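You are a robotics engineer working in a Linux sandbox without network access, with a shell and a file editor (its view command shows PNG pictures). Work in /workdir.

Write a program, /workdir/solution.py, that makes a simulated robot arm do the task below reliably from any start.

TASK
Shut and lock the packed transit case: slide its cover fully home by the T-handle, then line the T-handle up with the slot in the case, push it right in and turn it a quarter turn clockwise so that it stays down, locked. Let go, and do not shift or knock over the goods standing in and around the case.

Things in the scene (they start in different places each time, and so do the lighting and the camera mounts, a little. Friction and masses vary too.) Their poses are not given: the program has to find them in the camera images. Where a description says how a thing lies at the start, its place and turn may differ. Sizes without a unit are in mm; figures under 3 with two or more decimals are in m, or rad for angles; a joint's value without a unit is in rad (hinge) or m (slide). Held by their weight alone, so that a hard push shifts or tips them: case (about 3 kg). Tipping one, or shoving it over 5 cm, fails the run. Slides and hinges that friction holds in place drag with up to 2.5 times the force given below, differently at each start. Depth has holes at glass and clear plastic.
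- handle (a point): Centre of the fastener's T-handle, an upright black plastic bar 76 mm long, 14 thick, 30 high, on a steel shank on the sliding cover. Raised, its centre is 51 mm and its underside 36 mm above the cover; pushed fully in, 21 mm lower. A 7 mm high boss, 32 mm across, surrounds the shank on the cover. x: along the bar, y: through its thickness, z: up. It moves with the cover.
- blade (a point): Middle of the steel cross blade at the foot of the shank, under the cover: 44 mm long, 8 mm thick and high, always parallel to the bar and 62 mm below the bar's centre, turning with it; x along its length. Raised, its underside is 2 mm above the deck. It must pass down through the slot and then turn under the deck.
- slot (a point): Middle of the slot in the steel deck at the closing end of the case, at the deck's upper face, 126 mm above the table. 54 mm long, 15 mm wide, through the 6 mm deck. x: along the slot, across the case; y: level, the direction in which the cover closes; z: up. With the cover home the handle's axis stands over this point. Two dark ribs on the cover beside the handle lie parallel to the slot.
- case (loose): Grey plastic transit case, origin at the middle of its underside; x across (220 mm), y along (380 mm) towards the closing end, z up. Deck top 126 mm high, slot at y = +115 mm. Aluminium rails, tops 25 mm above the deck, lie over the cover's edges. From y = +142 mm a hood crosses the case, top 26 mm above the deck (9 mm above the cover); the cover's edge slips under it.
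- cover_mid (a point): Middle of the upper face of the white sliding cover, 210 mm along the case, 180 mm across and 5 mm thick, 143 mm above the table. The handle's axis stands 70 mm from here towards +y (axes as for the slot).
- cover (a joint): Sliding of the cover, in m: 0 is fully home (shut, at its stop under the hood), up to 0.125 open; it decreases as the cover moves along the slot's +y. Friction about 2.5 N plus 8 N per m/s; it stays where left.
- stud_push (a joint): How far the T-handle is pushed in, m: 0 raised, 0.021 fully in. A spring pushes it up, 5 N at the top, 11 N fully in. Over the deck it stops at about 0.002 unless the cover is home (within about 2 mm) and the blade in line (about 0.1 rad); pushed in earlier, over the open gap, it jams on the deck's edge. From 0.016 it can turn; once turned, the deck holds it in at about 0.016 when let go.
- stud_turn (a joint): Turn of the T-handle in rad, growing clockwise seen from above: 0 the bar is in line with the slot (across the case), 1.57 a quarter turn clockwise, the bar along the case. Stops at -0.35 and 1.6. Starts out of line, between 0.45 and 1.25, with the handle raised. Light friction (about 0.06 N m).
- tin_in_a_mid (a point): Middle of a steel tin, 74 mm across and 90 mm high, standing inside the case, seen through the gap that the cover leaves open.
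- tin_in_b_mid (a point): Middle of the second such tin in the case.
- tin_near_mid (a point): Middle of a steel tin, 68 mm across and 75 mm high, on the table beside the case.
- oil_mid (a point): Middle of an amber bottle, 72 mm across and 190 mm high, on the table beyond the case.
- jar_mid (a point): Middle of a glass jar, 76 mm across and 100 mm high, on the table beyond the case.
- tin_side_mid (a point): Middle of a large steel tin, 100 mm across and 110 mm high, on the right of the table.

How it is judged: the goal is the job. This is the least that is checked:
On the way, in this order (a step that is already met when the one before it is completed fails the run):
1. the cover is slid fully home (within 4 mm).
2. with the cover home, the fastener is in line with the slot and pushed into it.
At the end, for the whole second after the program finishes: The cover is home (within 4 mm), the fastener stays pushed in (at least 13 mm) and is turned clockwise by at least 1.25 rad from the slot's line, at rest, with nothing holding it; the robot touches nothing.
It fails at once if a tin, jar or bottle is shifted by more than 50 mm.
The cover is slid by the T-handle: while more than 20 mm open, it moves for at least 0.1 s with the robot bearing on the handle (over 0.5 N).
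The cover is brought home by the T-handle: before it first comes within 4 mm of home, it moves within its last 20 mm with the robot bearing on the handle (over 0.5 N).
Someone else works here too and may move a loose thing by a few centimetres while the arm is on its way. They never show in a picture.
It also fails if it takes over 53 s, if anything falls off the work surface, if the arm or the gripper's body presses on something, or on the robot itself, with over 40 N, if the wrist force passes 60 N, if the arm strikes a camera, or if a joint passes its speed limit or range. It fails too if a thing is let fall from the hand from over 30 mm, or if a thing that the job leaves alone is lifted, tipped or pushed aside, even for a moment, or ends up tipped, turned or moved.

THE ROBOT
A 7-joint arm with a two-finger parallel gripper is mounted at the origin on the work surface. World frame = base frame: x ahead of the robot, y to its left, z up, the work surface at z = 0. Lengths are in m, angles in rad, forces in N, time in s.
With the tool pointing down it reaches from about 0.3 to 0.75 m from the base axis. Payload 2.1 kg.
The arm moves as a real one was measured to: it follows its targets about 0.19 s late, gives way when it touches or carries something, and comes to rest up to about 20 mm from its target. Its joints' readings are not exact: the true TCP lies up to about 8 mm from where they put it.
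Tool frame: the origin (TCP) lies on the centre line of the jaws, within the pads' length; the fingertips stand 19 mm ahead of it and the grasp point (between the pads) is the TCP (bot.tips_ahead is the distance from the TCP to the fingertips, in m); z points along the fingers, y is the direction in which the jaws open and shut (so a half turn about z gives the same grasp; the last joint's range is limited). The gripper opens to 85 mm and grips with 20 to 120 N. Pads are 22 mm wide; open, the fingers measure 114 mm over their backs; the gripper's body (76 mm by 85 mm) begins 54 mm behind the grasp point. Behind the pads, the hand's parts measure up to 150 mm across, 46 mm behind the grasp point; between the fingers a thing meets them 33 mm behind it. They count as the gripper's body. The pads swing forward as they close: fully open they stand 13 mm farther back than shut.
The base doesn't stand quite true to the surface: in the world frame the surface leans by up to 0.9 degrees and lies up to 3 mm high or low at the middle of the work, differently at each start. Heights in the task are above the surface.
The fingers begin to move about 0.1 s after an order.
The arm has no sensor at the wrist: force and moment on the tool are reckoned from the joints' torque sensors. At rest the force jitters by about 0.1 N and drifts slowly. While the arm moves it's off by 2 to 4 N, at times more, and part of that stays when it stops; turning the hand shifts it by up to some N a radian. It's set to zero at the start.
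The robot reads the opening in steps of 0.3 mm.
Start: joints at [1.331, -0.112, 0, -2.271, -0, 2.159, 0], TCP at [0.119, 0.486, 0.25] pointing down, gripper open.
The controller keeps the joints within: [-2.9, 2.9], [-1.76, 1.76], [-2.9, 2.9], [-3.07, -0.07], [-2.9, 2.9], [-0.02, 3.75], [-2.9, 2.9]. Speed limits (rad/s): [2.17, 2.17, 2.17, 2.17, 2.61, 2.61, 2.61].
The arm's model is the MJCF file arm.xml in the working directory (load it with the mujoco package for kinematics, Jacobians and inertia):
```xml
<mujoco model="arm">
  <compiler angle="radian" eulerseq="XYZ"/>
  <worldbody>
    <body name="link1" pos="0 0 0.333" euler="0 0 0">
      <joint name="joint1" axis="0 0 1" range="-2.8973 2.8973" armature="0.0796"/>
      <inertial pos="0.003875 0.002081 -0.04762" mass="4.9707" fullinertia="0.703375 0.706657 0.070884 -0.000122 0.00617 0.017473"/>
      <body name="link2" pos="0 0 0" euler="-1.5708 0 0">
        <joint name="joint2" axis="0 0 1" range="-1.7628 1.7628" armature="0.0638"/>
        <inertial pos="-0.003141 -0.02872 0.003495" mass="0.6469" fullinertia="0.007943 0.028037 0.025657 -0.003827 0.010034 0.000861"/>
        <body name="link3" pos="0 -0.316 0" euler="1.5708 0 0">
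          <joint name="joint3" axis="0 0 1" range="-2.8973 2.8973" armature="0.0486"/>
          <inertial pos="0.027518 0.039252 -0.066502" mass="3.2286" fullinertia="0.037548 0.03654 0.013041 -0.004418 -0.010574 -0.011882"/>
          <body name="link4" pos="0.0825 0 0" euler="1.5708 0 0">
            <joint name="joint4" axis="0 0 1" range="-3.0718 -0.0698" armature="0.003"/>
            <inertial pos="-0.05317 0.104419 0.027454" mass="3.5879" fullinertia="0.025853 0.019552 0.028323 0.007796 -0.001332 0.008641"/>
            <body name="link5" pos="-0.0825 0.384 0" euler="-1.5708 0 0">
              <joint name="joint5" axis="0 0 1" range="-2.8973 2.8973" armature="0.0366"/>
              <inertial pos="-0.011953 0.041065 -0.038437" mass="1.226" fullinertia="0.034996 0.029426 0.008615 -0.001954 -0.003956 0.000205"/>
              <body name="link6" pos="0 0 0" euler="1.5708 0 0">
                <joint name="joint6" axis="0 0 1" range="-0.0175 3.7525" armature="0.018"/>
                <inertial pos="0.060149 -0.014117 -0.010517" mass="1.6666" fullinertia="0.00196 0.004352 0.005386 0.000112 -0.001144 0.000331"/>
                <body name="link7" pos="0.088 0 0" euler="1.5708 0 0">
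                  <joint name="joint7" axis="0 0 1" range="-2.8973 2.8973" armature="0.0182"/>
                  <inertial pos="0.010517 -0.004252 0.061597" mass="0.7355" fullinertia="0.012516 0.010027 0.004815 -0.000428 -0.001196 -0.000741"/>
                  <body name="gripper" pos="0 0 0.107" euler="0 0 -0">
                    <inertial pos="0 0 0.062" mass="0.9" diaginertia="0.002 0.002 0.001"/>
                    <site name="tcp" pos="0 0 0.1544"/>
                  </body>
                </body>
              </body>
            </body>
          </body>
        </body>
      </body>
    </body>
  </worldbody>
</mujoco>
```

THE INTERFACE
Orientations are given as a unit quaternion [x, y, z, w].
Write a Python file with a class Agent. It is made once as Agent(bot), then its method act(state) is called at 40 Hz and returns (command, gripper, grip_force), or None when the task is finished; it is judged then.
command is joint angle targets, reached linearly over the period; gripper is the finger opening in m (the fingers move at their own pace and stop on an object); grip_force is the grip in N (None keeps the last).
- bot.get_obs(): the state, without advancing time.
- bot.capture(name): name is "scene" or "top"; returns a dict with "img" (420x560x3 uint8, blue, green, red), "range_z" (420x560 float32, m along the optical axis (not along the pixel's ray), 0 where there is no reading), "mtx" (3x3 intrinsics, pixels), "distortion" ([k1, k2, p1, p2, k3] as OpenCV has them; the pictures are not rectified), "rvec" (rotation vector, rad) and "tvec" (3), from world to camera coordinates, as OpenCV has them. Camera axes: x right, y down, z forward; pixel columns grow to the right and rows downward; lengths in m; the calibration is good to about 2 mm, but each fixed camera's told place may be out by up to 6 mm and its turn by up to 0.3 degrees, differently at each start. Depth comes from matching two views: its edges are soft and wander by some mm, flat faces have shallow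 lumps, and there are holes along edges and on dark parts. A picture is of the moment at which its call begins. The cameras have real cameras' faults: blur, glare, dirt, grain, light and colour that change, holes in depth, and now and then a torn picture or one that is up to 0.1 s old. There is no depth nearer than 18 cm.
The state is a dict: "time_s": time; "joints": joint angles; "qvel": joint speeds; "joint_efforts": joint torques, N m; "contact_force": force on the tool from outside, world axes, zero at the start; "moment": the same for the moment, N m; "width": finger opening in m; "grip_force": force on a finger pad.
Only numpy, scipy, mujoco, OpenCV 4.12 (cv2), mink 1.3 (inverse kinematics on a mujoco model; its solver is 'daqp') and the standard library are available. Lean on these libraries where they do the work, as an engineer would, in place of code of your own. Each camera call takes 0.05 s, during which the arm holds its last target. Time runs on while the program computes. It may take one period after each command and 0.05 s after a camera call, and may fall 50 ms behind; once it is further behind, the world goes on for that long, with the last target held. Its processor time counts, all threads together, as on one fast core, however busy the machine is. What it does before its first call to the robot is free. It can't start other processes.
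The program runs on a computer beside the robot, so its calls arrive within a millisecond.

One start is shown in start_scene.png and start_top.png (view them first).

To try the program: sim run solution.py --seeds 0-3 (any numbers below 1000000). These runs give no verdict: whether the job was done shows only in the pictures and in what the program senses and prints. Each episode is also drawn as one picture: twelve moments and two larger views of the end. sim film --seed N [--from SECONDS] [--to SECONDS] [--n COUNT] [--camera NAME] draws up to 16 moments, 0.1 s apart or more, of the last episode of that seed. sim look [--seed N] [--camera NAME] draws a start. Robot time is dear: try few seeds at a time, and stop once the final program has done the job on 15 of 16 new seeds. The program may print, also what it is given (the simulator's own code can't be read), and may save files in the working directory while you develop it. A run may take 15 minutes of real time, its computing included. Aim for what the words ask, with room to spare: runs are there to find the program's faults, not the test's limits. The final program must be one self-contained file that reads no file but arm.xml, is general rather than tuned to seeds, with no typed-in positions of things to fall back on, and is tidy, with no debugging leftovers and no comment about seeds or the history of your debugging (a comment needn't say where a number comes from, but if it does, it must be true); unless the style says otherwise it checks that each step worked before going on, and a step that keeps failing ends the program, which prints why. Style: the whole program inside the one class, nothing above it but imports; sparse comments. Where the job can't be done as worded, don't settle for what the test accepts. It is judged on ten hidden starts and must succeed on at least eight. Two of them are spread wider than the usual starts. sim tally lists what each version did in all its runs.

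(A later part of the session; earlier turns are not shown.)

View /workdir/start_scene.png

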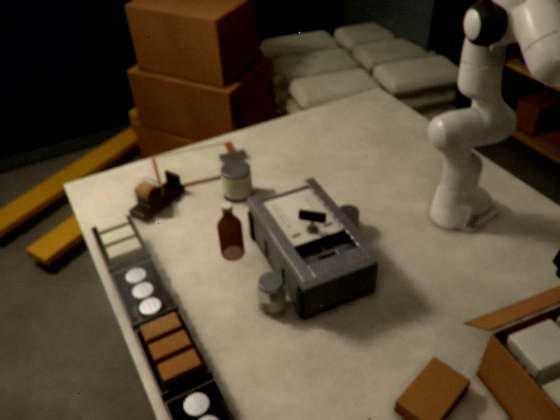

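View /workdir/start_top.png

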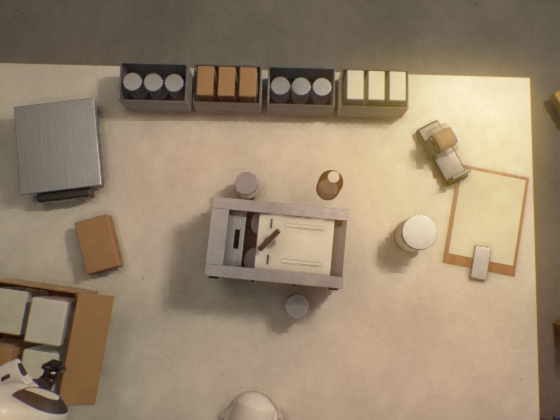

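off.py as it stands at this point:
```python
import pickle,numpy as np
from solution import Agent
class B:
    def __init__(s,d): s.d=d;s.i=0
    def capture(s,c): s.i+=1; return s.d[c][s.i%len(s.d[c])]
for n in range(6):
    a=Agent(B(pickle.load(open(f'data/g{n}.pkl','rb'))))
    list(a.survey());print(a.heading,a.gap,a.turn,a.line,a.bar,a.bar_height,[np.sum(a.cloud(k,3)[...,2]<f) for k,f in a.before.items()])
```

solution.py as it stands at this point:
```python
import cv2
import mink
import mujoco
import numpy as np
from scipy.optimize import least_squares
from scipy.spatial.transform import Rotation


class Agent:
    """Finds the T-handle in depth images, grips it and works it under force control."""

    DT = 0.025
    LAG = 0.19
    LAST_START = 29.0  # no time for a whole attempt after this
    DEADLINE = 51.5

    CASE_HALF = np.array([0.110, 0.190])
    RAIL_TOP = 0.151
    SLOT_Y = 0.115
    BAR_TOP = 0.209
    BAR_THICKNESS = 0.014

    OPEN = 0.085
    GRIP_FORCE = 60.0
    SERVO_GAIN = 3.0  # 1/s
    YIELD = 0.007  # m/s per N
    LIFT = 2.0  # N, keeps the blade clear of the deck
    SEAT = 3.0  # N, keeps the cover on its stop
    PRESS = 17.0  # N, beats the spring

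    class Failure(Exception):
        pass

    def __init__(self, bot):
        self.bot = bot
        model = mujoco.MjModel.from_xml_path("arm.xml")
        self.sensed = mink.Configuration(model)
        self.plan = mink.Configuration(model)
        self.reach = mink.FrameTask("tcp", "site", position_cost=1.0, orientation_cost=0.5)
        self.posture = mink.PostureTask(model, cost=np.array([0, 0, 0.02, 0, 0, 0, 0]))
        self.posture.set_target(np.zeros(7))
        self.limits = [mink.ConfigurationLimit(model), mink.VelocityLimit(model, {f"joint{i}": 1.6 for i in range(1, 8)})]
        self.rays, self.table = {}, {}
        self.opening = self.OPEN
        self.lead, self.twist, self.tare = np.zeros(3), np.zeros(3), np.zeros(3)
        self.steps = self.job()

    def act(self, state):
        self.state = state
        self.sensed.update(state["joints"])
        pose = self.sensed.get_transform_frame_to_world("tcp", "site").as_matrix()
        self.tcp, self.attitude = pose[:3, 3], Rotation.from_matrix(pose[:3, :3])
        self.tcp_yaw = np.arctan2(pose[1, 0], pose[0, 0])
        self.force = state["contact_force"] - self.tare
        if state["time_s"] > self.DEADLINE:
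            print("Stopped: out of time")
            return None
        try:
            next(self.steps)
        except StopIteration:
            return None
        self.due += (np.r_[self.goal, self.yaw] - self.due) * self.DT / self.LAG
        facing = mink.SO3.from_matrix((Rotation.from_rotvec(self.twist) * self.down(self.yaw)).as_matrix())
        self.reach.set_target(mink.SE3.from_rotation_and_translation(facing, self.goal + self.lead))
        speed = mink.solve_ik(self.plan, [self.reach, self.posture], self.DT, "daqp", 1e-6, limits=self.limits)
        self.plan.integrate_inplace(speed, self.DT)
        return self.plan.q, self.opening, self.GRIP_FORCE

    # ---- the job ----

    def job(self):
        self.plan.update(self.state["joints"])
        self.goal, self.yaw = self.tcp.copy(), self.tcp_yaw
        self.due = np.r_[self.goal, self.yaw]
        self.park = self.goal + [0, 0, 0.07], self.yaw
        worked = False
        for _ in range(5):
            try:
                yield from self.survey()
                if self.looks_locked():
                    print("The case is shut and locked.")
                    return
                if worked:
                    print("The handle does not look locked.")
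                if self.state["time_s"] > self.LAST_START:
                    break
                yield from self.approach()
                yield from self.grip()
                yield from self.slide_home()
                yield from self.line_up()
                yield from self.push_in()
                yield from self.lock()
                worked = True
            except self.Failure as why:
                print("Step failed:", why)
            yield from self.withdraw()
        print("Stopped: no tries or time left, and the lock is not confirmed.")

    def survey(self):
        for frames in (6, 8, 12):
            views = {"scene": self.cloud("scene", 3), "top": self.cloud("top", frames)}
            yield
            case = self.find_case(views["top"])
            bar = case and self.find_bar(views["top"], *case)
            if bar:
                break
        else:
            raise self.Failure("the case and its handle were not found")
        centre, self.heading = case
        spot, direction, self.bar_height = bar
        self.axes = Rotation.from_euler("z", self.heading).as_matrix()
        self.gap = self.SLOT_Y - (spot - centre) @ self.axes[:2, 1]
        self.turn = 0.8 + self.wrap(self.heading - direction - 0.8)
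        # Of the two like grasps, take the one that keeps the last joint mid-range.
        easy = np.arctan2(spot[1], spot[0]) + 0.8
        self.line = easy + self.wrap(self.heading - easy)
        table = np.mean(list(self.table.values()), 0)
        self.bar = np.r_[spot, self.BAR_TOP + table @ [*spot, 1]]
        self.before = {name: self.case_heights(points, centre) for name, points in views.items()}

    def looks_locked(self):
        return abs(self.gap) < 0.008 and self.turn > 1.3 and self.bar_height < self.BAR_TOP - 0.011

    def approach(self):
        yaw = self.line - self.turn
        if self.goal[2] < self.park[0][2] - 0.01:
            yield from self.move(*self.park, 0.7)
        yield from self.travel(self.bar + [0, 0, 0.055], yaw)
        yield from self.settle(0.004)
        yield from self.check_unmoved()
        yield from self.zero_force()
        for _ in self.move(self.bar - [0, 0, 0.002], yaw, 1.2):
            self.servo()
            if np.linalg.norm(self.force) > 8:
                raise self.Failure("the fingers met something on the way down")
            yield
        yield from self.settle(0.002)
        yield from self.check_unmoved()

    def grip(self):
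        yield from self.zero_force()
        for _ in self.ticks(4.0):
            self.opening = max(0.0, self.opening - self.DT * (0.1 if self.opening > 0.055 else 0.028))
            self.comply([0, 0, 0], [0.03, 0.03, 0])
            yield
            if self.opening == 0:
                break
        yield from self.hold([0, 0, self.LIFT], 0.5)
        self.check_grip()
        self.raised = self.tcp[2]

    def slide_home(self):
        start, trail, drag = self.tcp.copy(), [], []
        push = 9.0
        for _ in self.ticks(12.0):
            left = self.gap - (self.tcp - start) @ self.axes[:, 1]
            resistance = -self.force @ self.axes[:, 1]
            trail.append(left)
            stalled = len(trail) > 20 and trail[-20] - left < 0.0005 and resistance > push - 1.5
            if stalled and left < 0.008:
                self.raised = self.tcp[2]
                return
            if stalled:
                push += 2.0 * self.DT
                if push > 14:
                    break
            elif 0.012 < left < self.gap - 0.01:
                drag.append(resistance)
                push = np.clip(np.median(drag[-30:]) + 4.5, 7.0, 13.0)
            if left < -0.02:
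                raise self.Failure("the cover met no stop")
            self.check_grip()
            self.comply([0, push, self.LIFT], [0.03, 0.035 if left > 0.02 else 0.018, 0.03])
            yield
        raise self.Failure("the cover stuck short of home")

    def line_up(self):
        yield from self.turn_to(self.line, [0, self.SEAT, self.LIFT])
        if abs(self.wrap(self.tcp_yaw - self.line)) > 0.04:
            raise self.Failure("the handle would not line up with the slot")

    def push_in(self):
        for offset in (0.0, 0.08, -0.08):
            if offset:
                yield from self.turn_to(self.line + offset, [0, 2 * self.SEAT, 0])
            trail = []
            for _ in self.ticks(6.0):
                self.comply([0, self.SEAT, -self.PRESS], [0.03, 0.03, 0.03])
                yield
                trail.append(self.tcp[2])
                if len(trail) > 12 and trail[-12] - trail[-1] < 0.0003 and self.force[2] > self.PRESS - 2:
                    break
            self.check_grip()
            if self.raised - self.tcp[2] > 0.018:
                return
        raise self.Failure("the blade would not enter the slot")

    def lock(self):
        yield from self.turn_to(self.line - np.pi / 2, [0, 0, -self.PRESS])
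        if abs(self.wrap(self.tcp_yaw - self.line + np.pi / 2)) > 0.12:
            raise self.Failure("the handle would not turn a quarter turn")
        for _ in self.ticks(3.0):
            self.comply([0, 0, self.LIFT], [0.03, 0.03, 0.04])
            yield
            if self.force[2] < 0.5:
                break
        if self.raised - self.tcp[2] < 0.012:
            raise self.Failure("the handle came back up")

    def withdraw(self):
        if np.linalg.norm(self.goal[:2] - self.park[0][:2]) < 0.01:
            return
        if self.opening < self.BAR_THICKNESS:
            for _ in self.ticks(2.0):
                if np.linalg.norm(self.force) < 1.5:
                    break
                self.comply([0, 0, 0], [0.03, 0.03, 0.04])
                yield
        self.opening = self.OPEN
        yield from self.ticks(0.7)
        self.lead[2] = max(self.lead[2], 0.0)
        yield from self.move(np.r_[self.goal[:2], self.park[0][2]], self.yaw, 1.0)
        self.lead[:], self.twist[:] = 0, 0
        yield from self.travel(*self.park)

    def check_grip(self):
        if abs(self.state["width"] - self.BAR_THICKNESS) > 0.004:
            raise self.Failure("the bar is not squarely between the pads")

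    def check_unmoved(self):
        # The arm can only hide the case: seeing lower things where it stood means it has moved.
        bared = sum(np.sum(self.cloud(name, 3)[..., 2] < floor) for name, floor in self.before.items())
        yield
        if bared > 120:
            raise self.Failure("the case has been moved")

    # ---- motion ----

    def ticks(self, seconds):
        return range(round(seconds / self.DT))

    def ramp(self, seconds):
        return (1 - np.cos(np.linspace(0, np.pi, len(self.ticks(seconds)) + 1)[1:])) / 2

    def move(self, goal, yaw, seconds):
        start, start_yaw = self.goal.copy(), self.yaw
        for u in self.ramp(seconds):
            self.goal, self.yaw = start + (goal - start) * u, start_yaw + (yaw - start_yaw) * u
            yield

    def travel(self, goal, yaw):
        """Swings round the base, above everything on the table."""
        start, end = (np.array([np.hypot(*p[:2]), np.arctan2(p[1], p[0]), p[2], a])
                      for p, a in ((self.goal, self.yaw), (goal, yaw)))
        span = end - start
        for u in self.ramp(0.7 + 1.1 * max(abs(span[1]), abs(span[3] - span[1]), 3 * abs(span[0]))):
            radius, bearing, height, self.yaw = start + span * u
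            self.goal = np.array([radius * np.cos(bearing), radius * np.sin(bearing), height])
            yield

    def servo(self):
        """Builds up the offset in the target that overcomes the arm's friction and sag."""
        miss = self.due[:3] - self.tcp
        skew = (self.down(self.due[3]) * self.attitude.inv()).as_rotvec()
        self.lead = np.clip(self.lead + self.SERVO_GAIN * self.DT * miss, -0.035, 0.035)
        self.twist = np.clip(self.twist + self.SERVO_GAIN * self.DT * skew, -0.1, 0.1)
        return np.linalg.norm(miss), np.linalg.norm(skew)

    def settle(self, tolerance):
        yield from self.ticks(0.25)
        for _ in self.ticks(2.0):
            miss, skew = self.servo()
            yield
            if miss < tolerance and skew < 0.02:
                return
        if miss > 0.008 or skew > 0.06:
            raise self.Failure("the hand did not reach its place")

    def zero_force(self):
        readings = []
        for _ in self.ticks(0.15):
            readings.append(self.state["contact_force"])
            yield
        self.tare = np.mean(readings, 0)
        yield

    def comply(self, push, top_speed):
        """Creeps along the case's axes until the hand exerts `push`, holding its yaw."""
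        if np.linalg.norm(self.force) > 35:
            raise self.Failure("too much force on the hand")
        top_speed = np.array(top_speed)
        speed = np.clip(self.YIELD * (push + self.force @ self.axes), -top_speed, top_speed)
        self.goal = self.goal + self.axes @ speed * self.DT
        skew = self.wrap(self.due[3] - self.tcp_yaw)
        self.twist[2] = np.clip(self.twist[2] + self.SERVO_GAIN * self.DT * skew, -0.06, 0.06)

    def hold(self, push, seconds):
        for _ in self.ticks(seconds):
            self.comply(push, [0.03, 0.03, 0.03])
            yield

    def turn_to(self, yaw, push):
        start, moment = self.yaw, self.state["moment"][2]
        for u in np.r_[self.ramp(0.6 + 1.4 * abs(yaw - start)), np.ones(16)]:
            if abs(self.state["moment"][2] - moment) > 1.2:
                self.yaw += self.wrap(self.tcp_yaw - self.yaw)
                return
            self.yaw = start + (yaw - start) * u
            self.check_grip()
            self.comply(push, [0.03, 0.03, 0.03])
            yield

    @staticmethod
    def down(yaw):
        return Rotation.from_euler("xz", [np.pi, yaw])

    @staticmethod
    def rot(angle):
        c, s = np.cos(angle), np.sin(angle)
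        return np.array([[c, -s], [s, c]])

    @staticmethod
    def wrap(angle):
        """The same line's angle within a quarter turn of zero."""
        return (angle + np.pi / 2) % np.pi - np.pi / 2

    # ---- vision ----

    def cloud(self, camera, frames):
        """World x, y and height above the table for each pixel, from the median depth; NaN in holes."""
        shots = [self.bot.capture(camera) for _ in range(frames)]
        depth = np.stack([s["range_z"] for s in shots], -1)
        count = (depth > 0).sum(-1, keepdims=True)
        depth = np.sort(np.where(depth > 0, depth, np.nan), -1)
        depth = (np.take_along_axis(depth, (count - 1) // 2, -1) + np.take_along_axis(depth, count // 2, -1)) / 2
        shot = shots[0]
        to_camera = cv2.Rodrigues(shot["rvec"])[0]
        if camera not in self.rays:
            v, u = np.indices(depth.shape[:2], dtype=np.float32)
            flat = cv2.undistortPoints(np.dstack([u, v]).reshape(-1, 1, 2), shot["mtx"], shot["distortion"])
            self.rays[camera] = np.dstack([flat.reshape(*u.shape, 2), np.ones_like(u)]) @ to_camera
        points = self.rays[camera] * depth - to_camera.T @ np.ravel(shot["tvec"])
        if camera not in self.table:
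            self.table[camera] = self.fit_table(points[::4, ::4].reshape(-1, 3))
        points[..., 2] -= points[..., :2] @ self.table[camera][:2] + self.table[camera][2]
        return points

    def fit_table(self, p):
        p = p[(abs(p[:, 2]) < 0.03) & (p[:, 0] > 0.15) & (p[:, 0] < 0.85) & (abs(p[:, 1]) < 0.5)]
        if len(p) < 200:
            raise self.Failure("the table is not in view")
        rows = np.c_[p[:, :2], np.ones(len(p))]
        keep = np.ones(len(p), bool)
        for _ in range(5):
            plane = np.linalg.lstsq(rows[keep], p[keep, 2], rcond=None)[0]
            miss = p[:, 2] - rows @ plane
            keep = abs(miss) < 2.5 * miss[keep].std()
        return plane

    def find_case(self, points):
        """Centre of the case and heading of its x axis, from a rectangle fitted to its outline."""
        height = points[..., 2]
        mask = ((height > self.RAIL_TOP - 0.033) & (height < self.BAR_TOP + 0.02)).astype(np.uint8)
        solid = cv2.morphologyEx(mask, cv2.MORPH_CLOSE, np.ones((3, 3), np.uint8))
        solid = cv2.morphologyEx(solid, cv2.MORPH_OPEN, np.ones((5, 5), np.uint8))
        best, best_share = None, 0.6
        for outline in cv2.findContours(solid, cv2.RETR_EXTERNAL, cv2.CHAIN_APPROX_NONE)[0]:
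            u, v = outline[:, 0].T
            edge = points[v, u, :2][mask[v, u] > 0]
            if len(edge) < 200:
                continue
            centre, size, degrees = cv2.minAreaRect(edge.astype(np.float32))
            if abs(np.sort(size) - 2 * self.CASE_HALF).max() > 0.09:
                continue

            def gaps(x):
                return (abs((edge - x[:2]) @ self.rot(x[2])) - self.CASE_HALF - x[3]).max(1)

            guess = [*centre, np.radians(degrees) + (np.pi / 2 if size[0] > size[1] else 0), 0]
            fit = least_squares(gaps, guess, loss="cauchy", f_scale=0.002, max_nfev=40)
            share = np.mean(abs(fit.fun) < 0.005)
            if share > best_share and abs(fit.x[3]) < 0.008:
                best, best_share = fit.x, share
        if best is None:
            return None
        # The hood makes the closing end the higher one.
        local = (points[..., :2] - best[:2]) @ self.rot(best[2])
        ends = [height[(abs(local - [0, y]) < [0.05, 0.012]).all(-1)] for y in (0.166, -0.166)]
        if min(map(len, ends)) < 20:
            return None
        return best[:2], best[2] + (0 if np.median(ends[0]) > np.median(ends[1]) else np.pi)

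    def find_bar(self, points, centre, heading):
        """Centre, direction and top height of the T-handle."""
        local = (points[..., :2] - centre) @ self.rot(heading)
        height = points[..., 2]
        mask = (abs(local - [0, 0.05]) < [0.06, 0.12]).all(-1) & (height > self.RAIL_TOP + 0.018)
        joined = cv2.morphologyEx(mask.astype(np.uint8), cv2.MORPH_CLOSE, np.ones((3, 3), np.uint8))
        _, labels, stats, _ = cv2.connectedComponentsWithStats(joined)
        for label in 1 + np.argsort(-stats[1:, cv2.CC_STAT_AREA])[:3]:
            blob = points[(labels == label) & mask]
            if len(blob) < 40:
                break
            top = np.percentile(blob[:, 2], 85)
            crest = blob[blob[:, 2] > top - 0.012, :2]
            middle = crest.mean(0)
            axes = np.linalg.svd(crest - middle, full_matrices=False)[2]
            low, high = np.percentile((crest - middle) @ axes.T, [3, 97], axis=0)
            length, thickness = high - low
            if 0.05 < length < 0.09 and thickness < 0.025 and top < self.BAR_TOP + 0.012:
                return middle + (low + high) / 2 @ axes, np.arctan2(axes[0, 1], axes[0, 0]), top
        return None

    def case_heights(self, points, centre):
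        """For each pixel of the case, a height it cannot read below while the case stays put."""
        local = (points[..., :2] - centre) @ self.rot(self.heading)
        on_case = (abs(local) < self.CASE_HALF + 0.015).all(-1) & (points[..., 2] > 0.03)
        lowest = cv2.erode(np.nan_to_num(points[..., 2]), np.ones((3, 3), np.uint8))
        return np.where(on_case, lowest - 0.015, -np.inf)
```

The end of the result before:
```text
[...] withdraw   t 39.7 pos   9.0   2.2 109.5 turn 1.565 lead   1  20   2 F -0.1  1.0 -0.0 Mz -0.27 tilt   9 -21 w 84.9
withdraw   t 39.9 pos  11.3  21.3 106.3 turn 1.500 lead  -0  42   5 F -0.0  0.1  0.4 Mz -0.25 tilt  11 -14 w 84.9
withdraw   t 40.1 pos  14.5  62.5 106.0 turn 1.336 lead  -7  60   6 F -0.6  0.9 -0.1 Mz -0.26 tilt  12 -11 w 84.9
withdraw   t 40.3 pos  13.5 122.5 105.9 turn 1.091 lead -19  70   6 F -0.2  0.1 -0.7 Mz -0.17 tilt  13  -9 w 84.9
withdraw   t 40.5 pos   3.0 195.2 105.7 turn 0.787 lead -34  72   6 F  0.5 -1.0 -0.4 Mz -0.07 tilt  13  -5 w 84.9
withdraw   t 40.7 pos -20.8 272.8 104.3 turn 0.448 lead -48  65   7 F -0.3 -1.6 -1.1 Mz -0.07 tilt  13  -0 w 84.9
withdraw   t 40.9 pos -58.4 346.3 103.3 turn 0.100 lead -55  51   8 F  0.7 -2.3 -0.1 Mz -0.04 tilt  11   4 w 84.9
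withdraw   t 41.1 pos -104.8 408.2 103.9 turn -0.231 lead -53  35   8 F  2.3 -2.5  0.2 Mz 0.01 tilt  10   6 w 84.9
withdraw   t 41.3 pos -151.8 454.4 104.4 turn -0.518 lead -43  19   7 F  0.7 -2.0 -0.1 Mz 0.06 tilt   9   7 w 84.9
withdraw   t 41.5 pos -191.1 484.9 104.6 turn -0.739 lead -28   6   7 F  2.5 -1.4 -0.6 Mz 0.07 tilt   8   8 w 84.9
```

```bash
cd /workdir; cat > off3.py <<'E'
import pickle,numpy as np,glob
from solution import Agent
def edge(a,P,c,h):
    l=(P[...,:2]-c)@a.rot(h)
    l=l[(abs(l-[0,.2])<[.08,.05]).all(-1)&(abs(P[...,2]-.135)<.025)]
    k=(l[:,0]//.01)
    return np.median([l[k==i,1].max() for i in np.unique(k)])
class B:
    def __init__(s,d): s.d=d;s.i=0
    def capture(s,c): s.i+=1; return s.d[c][s.i%len(s.d[c])]
for n in range(6):
    a=Agent(B(pickle.load(open(f'data/g{n}.pkl','rb'))))
    c,h=a.find_case(a.cloud('top',6))
    print(n,np.round([edge(a,a.cloud('scene',k),c,h)*1e3 for k in(3,1,1,1,1,2,2)],1))
_,ims=pickle.load(open(glob.glob('logs/*')[0],'rb'))
for cam,t,P in ims:
    if cam=='scene': print(t,edge(a,P.astype(float),[.5557,-.0235],.3856))
E
python off3.py
```

View /workdir/pics/film_8_1.png

```text
0 [197.8 198.6 200.3 198.1 198.2 198.2 197.7]
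1 [194.6 195.2 194.8 194.6 194.8 194.8 194.5]
2 [176.4 176.9 177.1 176.4 177.2 176.3 176. ]
3 [195.6 195.6 196.5 196.3 197.  194.9 194.9]
4 [185.9 187.6 186.7 186.5 187.6 185.5 186. ]
5 [186.4 186.9 186.4 187.3 188.  185.9 186.5]
0.0 0.17610652773010932
4.0 0.17643743528126088
6.125 0.1761429201283456
18.925 0.20002011285303722
21.85 0.2001487699547811
24.85 0.2002314292523411
41.725 0.19914584598757779
```

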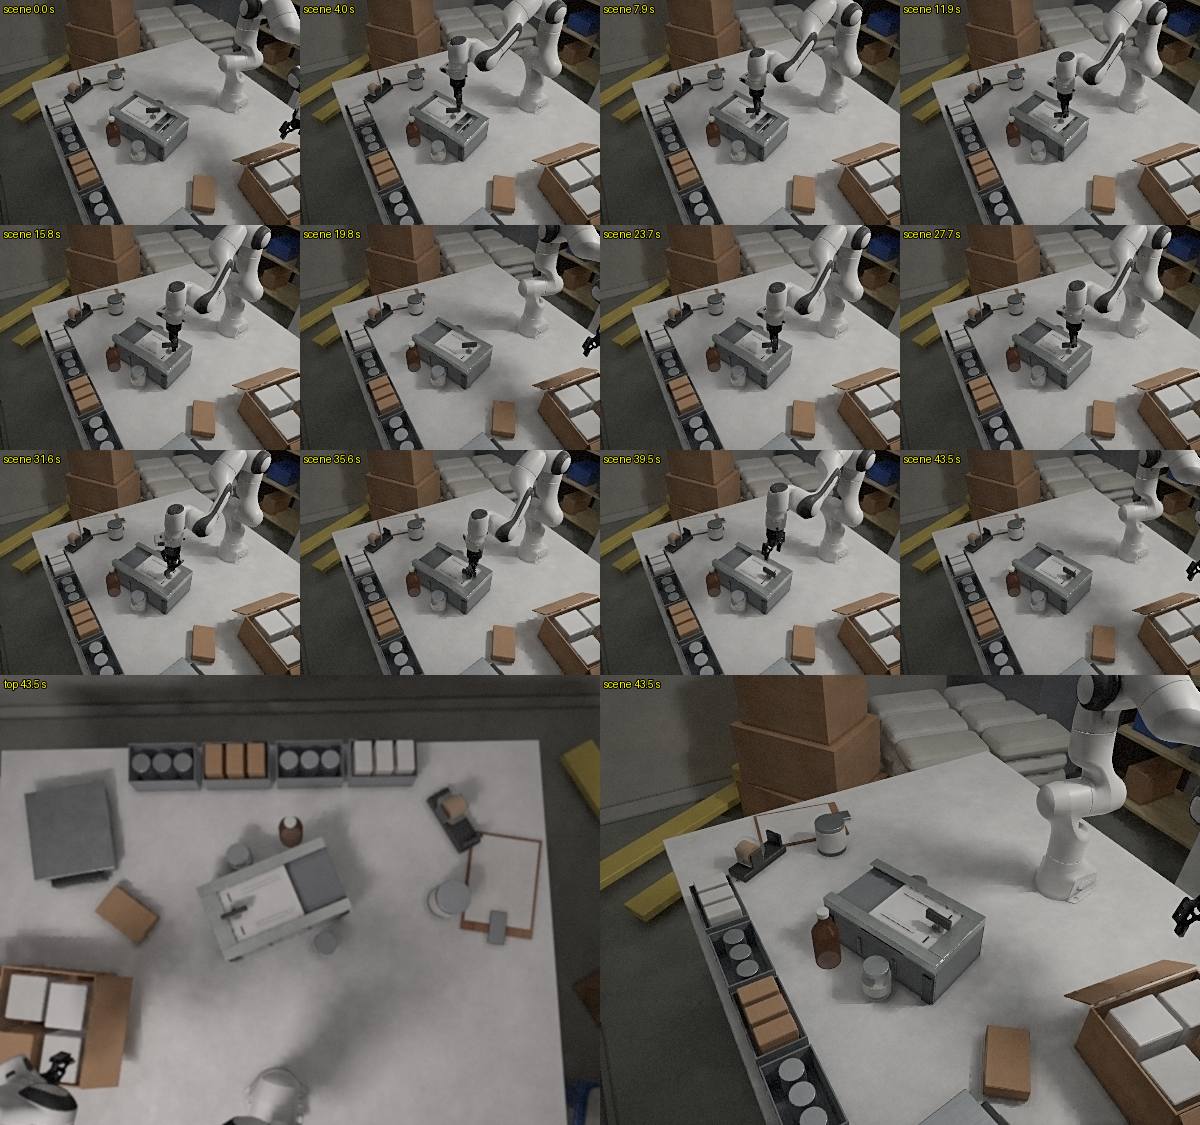

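```bash
cd /workdir; python - <<'E'
s=open('solution.py').read()
def rep(a,b):
    global s
    assert s.count(a)==1,a
    s=s.replace(a,b)
def func(name,nxt,new):
    global s
    i=s.index(f"    def {name}(");j=s.index(f"    def {nxt}(")
    s=s[:i]+new+"\n"+s[j:]
rep('''    LIFT = 2.0  # N, keeps the blade clear of the deck
    SEAT = 3.0  # N, keeps the cover on its stop
''','''    REST = 1.0  # N down, leaves the blade clear of the deck
    LEAN = 3.5  # N down, steadies the case but is less than the spring's preload
    SEAT = 2.5  # N, keeps the cover on its stop
''')
rep('''        centre, self.heading = case
        spot, direction, self.bar_height = bar
''','''        self.centre, self.heading = case
        spot, direction, self.bar_height = bar
''')
rep("(spot - centre) @ self.axes[:2, 1]","(spot - self.centre) @ self.axes[:2, 1]")
rep('''        table = np.mean(list(self.table.values()), 0)
        self.bar = np.r_[spot, self.BAR_TOP + table @ [*spot, 1]]
        self.before = {name: self.case_heights(points, centre) for name, points in views.items()}
''','''        # The two cameras' mounting errors partly cancel in the mean.
        side = views["scene"]
        seen = side[(np.linalg.norm(side[..., :2] - spot, axis=-1) < 0.06) & (abs(side[..., 2] - self.bar_height) < 0.014)]
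        if len(seen) > 80:
            spot = (spot + np.median(seen[:, :2], 0)) / 2
        table = np.mean(list(self.table.values()), 0)
        self.bar = np.r_[spot, min(self.BAR_TOP, self.bar_height + 0.005) + table @ [*spot, 1]]
        self.before = {name: self.case_heights(points) for name, points in views.items()}
        self.end = self.case_end(side)
''')
rep("yield from self.settle(0.002)","yield from self.settle(0.003)")
func("grip","withdraw",'''    def grip(self):
        yield from self.zero_force()
        for _ in self.ticks(6.0):
            # The fingers wait for the arm to give way, so the first pad to touch does not drag the case.
            pace = 0.1 if self.opening > 0.062 else np.interp(np.linalg.norm(self.force[:2]), [0.5, 3], [0.03, 0.006])
            self.opening = max(0.0, self.opening - self.DT * pace)
            self.comply([0, 0, 0], [0.03, 0.03, 0])
            yield
            if self.state["grip_force"] > 15:
                break
        self.opening = 0.0
        for _ in self.ticks(0.4):
            self.comply([0, 0, -self.REST])
            yield
        self.check_grip()

    def slide_home(self):
        start, shift, drag = self.tcp.copy(), 0.0, [4.0]
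        for tick in self.ticks(10.0):
            left = self.gap + shift - (self.tcp - start) @ self.axes[:, 1]
            if left < 0.012:
                yield from self.seat(left, np.median(drag[-40:]) + 2.5)
                self.raised = self.tcp[2]
                return
            if tick % 24 == 23:
                moved = self.case_end(self.cloud("scene", 2)) - self.end
                if moved > 0.03:
                    raise self.Failure("the case slides along with the cover")
                if moved > 0.002:
                    shift = moved
            drag.append(-self.force @ self.axes[:, 1])
            self.check_grip()
            self.comply([0, 12, -(self.LEAN if shift else self.REST)], [0.03, min(0.035, left), 0.03])
            yield
        raise self.Failure("the cover stuck short of home")

    def seat(self, left, push):
        """Creeps onto the stop. The case slips about as easily as the cover, so travel is capped too."""
        start, trail = self.tcp.copy(), []
        for _ in self.ticks(5.0):
            trail.append(left - (self.tcp - start) @ self.axes[:, 1])
            stalled = len(trail) > 16 and trail[-16] - trail[-1] < 0.0004 and -self.force @ self.axes[:, 1] > push - 1
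            if trail[-1] < -0.0025 or stalled and trail[-1] < 0.005:
                return
            if stalled:
                push += 2.0 * self.DT
            self.check_grip()
            self.comply([0, push, -self.LEAN], [0.03, 0.010, 0.03])
            yield
        raise self.Failure("the cover stuck short of home")

    def line_up(self):
        yield from self.turn_to(self.line, [0, self.SEAT, -self.LEAN])
        if abs(self.wrap(self.tcp_yaw - self.line)) > 0.05:
            raise self.Failure("the handle would not line up with the slot")
        self.raised = max(self.raised, self.tcp[2])

    def push_in(self):
        for retry, offset in enumerate((0.0, 0.0, 0.08, -0.08)):
            if retry:
                print("The blade did not go in; seating the cover again.")
                yield from self.turn_to(self.line + offset, [0, 2 * self.SEAT, -self.LEAN])
                yield from self.seat(0.002, 9.0)
            trail = []
            for _ in self.ticks(5.0):
                self.comply([0, self.SEAT, -self.PRESS])
                yield
                trail.append(self.tcp[2])
                if len(trail) > 12 and trail[-12] - trail[-1] < 0.0003 and self.force[2] > self.PRESS - 2:
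                    break
            self.check_grip()
            if self.raised - self.tcp[2] > 0.017:
                return
        raise self.Failure("the blade would not enter the slot")

    def lock(self):
        yield from self.turn_to(self.line - np.pi / 2, [0, 0, -self.PRESS])
        if abs(self.wrap(self.tcp_yaw - self.line + np.pi / 2)) > 0.12:
            raise self.Failure("the handle would not turn a quarter turn")
        yield from self.unload()
        if self.raised - self.tcp[2] < 0.012:
            raise self.Failure("the handle came back up")

    def unload(self):
        for _ in self.ticks(2.5):
            if np.linalg.norm(self.force) < 1.5:
                return
            self.comply([0, 0, 0])
            yield
''')
rep('''            for _ in self.ticks(2.0):
                if np.linalg.norm(self.force) < 1.5:
                    break
                self.comply([0, 0, 0], [0.03, 0.03, 0.04])
                yield
''','''            yield from self.unload()
''')
rep("        if self.opening < self.BAR_THICKNESS:","        if self.opening == 0:")
func("comply","turn_to",'''    def comply(self, push, top_speed=(0.03, 0.03, 0.03)):
        """Creeps along the case's axes until the hand exerts `push`, keeping it upright and on its yaw."""
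        top_speed = np.array(top_speed)
        speed = np.clip(self.YIELD * (push + self.force @ self.axes), -top_speed, top_speed)
        self.goal = self.goal + self.axes @ speed * self.DT
        skew = self.skew()
        skew[:2] -= np.clip(skew[:2], -0.015, 0.015)
        self.twist = np.clip(self.twist + self.SERVO_GAIN * self.DT * skew, -0.07, 0.07)
''')
rep('''        miss = self.due[:3] - self.tcp
        skew = (self.down(self.due[3]) * self.attitude.inv()).as_rotvec()
''','''        miss, skew = self.due[:3] - self.tcp, self.skew()
''')
rep('''    def servo(self):''','''    def skew(self):
        return (self.down(self.due[3]) * self.attitude.inv()).as_rotvec()

    def servo(self):''')
rep("self.comply(push, [0.03, 0.03, 0.03])","self.comply(push)")
rep("0.6 + 1.4 * abs(yaw - start)","0.6 + 1.6 * abs(yaw - start)")
rep('''            raise self.Failure("the bar is not squarely between the pads")
''','''            raise self.Failure("the bar is not squarely between the pads")
        if np.linalg.norm(self.force) > 35:
            raise self.Failure("too much force on the hand")
''')
rep("def case_heights(self, points, centre):","def case_heights(self, points):")
rep("(points[..., :2] - centre) @ self.rot(self.heading)","(points[..., :2] - self.centre) @ self.rot(self.heading)")
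s+='''
    def case_end(self, points):
        """Place of the hood's outer edge along the case; NaN if it is not seen."""
        rim = points[abs(points[..., 2] - self.RAIL_TOP + 0.015) < 0.025]
        local = (rim[:, :2] - self.centre) @ self.rot(self.heading)
        local = local[(abs(local - [0, self.CASE_HALF[1] + 0.01]) < [0.08, 0.05]).all(-1)]
        strip = local[:, 0] // 0.01
        tips = [local[strip == i, 1].max() for i in np.unique(strip)]
        return np.median(tips) if len(tips) > 8 else np.nan
'''
open('solution.py','w').write(s)
m=open('mkdev.py').read()
m=m.replace("    def looks_locked","    def case_end(s,p):\n        r=super().case_end(p); print('end %.1f'%(r*1e3),end='; '); return r\n    def seat(s,l,p):\n        a=s.tcp.copy(); yield from super().seat(l,p); print('seat push %.1f left %.1f'%(p,1e3*(l-(s.tcp-a)@s.axes[:,1])))\n    def looks_locked")
open('mkdev.py','w').write(m)
E
rm logs/*; python mkdev.py && sim run dev.py --seeds 0-3
```

```text
seed 0: ran (28.45 s)
  peaks (forces smoothed over 0.04 s; joint_speed as a share of its limit): {'wrist_N': 18.77, 'joint_speed': 0.4}
  printed:
    case [0.6434 0.1831 0.5968]
    end 194.8; t 0.5 gap 0.0879 turn 0.875 height 0.2062 [0.6216 0.2072 0.2181]
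    approach   t 0.5 pos -259.7 512.7 29.6 turn -0.734 lead -0 0 0 F -0.1 -0.1 -0.1 Mz 0.00 tilt -4 4 w 85.5
    bared 0
    bared 0
    grip       t 6.5 pos 2.4 -0.7 -1.3 turn 0.879 lead -6 2 8 F 0.9 -0.2 0.4 Mz -0.21 tilt -1 -6 w 84.9
    slide_home t 9.1 pos -0.4 -3.0 -1.0 turn 0.883 lead -4 4 5 F 0.4 0.2 0.5 Mz -0.34 tilt -1 -5 w 12.8
    end 194.0; end 194.6; end 193.9; end 194.6; end 194.7; seat push 8.3 left 3.0
    line_up    t 13.8 pos -0.7 82.0 -0.7 turn 0.877 lead -7 21 2 F -0.0 -7.8 3.2 Mz -0.10 tilt -1 -13 w 12.8
    push_in    t 16.2 pos -2.4 78.1 -0.6 turn 0.003 lead 3 12 -4 F 2.1 -1.7 2.4 Mz -0.25 tilt -2 -14 w 12.8
    lock       t 17.9 pos -2.6 78.5 -22.3 turn -0.001 lead -10 15 -26 F -3.1 -2.1 16.9 Mz -0.17 tilt -4 -22 w 12.8
    withdraw   t 22.7 pos 2.6 81.9 -16.5 turn 1.570 lead -8 -4 1 F 0.6 -1.1 0.8 Mz -0.17 tilt 12 -2 w 12.8
    survey     t 26.7 pos -252.2 515.7 94.9 turn -0.659 lead -8 -3 5 F -1.0 5.9 -0.3 Mz 0.02 tilt -7 28 w 84.9
    case [0.6429 0.1833 0.5982]
    end 194.6; t 27.1 gap 0.0051 turn 1.640 height 0.1925 [0.5762 0.2752 0.2074]
    The case is shut and locked.
    end        t 27.1 pos -260.0 518.0 94.3 turn -0.712 lead 0 -5 5 F -0.2 4.7 -0.0 Mz 0.02 tilt -6 26 w 84.9
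    logs/23337606524.pkl
seed 1: ran (27.97 s)
  peaks (forces smoothed over 0.04 s; joint_speed as a share of its limit): {'wrist_N': 19.57, 'joint_speed': 0.44}
  printed:
    case [ 0.5557 -0.0235  0.3856]
    end 176.0; t 0.5 gap 0.0856 turn 0.759 height 0.2072 [5.494e-01 4.000e-04 2.053e-01]
    approach   t 0.5 pos -216.8 611.3 42.3 turn 2.196 lead -0 0 0 F -0.0 0.1 -0.0 Mz 0.01 tilt -4 3 w 85.5
    bared 0
    bared 0
    grip       t 6.3 pos -0.2 0.1 -3.5 turn 0.760 lead 0 -1 4 F -0.6 -0.8 1.9 Mz -0.16 tilt -1 1 w 84.9
    slide_home t 9.0 pos -2.1 -3.2 -3.9 turn 0.767 lead -5 2 6 F -0.2 -0.2 0.9 Mz -0.11 tilt -1 2 w 13.1
    end 175.7; end 176.9; end 176.0; end 176.0; seat push 9.4 left 1.3
    line_up    t 13.8 pos -1.6 81.2 -3.8 turn 0.760 lead -2 21 1 F 0.1 -8.5 3.4 Mz -0.01 tilt -4 -4 w 13.1
    push_in    t 16.0 pos -4.5 74.2 -4.0 turn -0.000 lead 4 -2 -7 F 0.2 -2.4 3.3 Mz -0.09 tilt -6 -3 w 13.1
    lock       t 17.5 pos -5.0 74.5 -25.3 turn -0.001 lead -5 7 -22 F -2.3 -1.3 18.2 Mz -0.01 tilt -9 -13 w 13.1
    withdraw   t 22.3 pos 5.6 83.2 -19.7 turn 1.570 lead 2 4 3 F 1.4 0.2 0.6 Mz -0.19 tilt 2 10 w 13.1
    survey     t 26.2 pos -208.0 611.0 106.9 turn 2.277 lead -9 0 5 F 4.2 -0.9 -1.2 Mz 0.07 tilt -20 13 w 84.9
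    case [ 0.5557 -0.0239  0.3831]
    end 176.7; t 26.7 gap -0.0010 turn 1.619 height 0.1914 [0.5181 0.0798 0.1933]
    The case is shut and locked.
    end        t 26.7 pos -216.1 615.2 106.9 turn 2.216 lead -1 -4 5 F 4.8 -3.3 -1.1 Mz -0.06 tilt -20 13 w 84.9
    logs/23329831898.pkl
seed 2: ran (30.77 s)
  peaks (forces smoothed over 0.04 s; joint_speed as a share of its limit): {'wrist_N': 19.64, 'joint_speed': 0.45}
  printed:
    case [ 0.6386 -0.0906 -0.1066]
    end 198.2; t 0.5 gap 0.1001 turn 1.000 height 0.2068 [ 0.6352 -0.0708  0.2073]
    approach   t 0.5 pos -572.8 497.9 40.3 turn 1.704 lead -0 0 0 F 0.1 0.0 0.1 Mz 0.00 tilt -5 1 w 85.5
    bared 0
    bared 0
    grip       t 7.0 pos 2.2 -0.2 -1.8 turn 1.004 lead -5 2 9 F -0.8 0.2 -0.9 Mz -0.02 tilt 0 -5 w 84.9
    slide_home t 9.5 pos 0.2 -0.7 -1.5 turn 1.003 lead -6 1 5 F -0.4 -0.4 1.0 Mz -0.02 tilt 1 -4 w 13.1
    end 196.4; end 197.0; end 197.9; end 197.3; end 196.7; end 197.3; seat push 9.8 left -1.0
    line_up    t 15.4 pos -0.7 100.4 -1.3 turn 1.002 lead 0 24 -3 F -0.3 -8.9 3.8 Mz 0.02 tilt 3 -17 w 13.1
    push_in    t 18.0 pos -4.8 91.4 -0.7 turn 0.002 lead -7 2 -4 F 0.6 -2.5 3.3 Mz -0.15 tilt -0 -3 w 13.1
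    lock       t 19.7 pos -5.1 91.8 -22.3 turn 0.001 lead -9 7 -28 F -2.6 -3.0 17.4 Mz -0.16 tilt 1 -10 w 13.1
    withdraw   t 24.7 pos 5.9 100.8 -16.4 turn 1.572 lead -2 -0 3 F 0.7 -0.5 0.9 Mz 0.13 tilt 5 15 w 13.1
    survey     t 29.0 pos -568.8 504.5 105.5 turn 1.777 lead -4 -7 5 F 0.9 -0.2 -0.9 Mz -0.01 tilt -23 14 w 84.9
    case [ 0.6386 -0.0908 -0.1005]
    end 196.5; t 29.5 gap 0.0020 turn 1.518 height 0.1927 [0.6463 0.0284 0.1973]
    The case is shut and locked.
    end        t 29.5 pos -576.0 501.8 105.0 turn 1.726 lead 3 -4 5 F 1.3 -1.2 -0.4 Mz -0.12 tilt -22 14 w 84.9
    logs/23340398745.pkl
seed 3: ran (28.0 s)
  peaks (forces smoothed over 0.04 s; joint_speed as a share of its limit): {'wrist_N': 18.09, 'joint_speed': 0.46}
  printed:
    case [ 0.5817 -0.1628  0.2544]
    end 197.5; t 0.5 gap 0.0742 turn 0.772 height 0.2064 [ 0.5693 -0.1184  0.2066]
    approach   t 0.5 pos -284.2 697.6 41.0 turn 2.065 lead -0 0 0 F 0.0 -0.1 0.1 Mz -0.00 tilt -5 3 w 85.5
    bared 0
    bared 0
    grip       t 6.6 pos -0.3 -0.2 -3.5 turn 0.775 lead 0 1 4 F 2.5 0.3 -0.4 Mz -0.03 tilt -1 1 w 84.9
    slide_home t 9.1 pos 0.6 0.3 -3.3 turn 0.777 lead -0 3 6 F -0.2 0.9 1.4 Mz -0.02 tilt 1 -2 w 13.1
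    end 198.1; end 198.5; end 198.1; end 197.6; seat push 7.8 left 2.3
    line_up    t 13.3 pos 0.6 72.2 -3.6 turn 0.773 lead -7 19 -3 F 0.1 -6.9 3.2 Mz 0.00 tilt -3 -18 w 13.1
    push_in    t 15.5 pos -0.7 68.6 -3.6 turn 0.001 lead -6 2 -1 F 1.7 -3.1 3.4 Mz -0.23 tilt -4 -18 w 13.1
    lock       t 17.3 pos 0.3 68.5 -25.0 turn 0.001 lead -12 11 -24 F -1.9 -1.2 17.3 Mz -0.18 tilt 1 -4 w 13.1
    withdraw   t 22.2 pos 4.8 72.5 -19.3 turn 1.569 lead -6 -2 1 F 0.8 -0.6 0.9 Mz 0.11 tilt 6 1 w 13.1
    survey     t 26.2 pos -276.1 699.6 105.8 turn 2.144 lead -8 -2 5 F -2.1 1.0 -0.9 Mz 0.03 tilt -19 17 w 84.9
    case [ 0.5817 -0.1624  0.258 ]
    end 197.9; t 26.7 gap -0.0010 turn 1.612 height 0.1903 [ 0.5528 -0.0477  0.1928]
    The case is shut and locked.
    end        t 26.7 pos -285.0 702.0 105.6 turn 2.087 lead 1 -4 5 F 0.2 0.6 -0.4 Mz -0.01 tilt -18 17 w 84.9
    logs/23329332266.pkl
seed 0 drawn, picture: /workdir/pics/film_12_0.png
seed 1 drawn, picture: /workdir/pics/film_12_1.png
seed 2 drawn, picture: /workdir/pics/film_12_2.png
seed 3 drawn, picture: /workdir/pics/film_12_3.png
4 run
```

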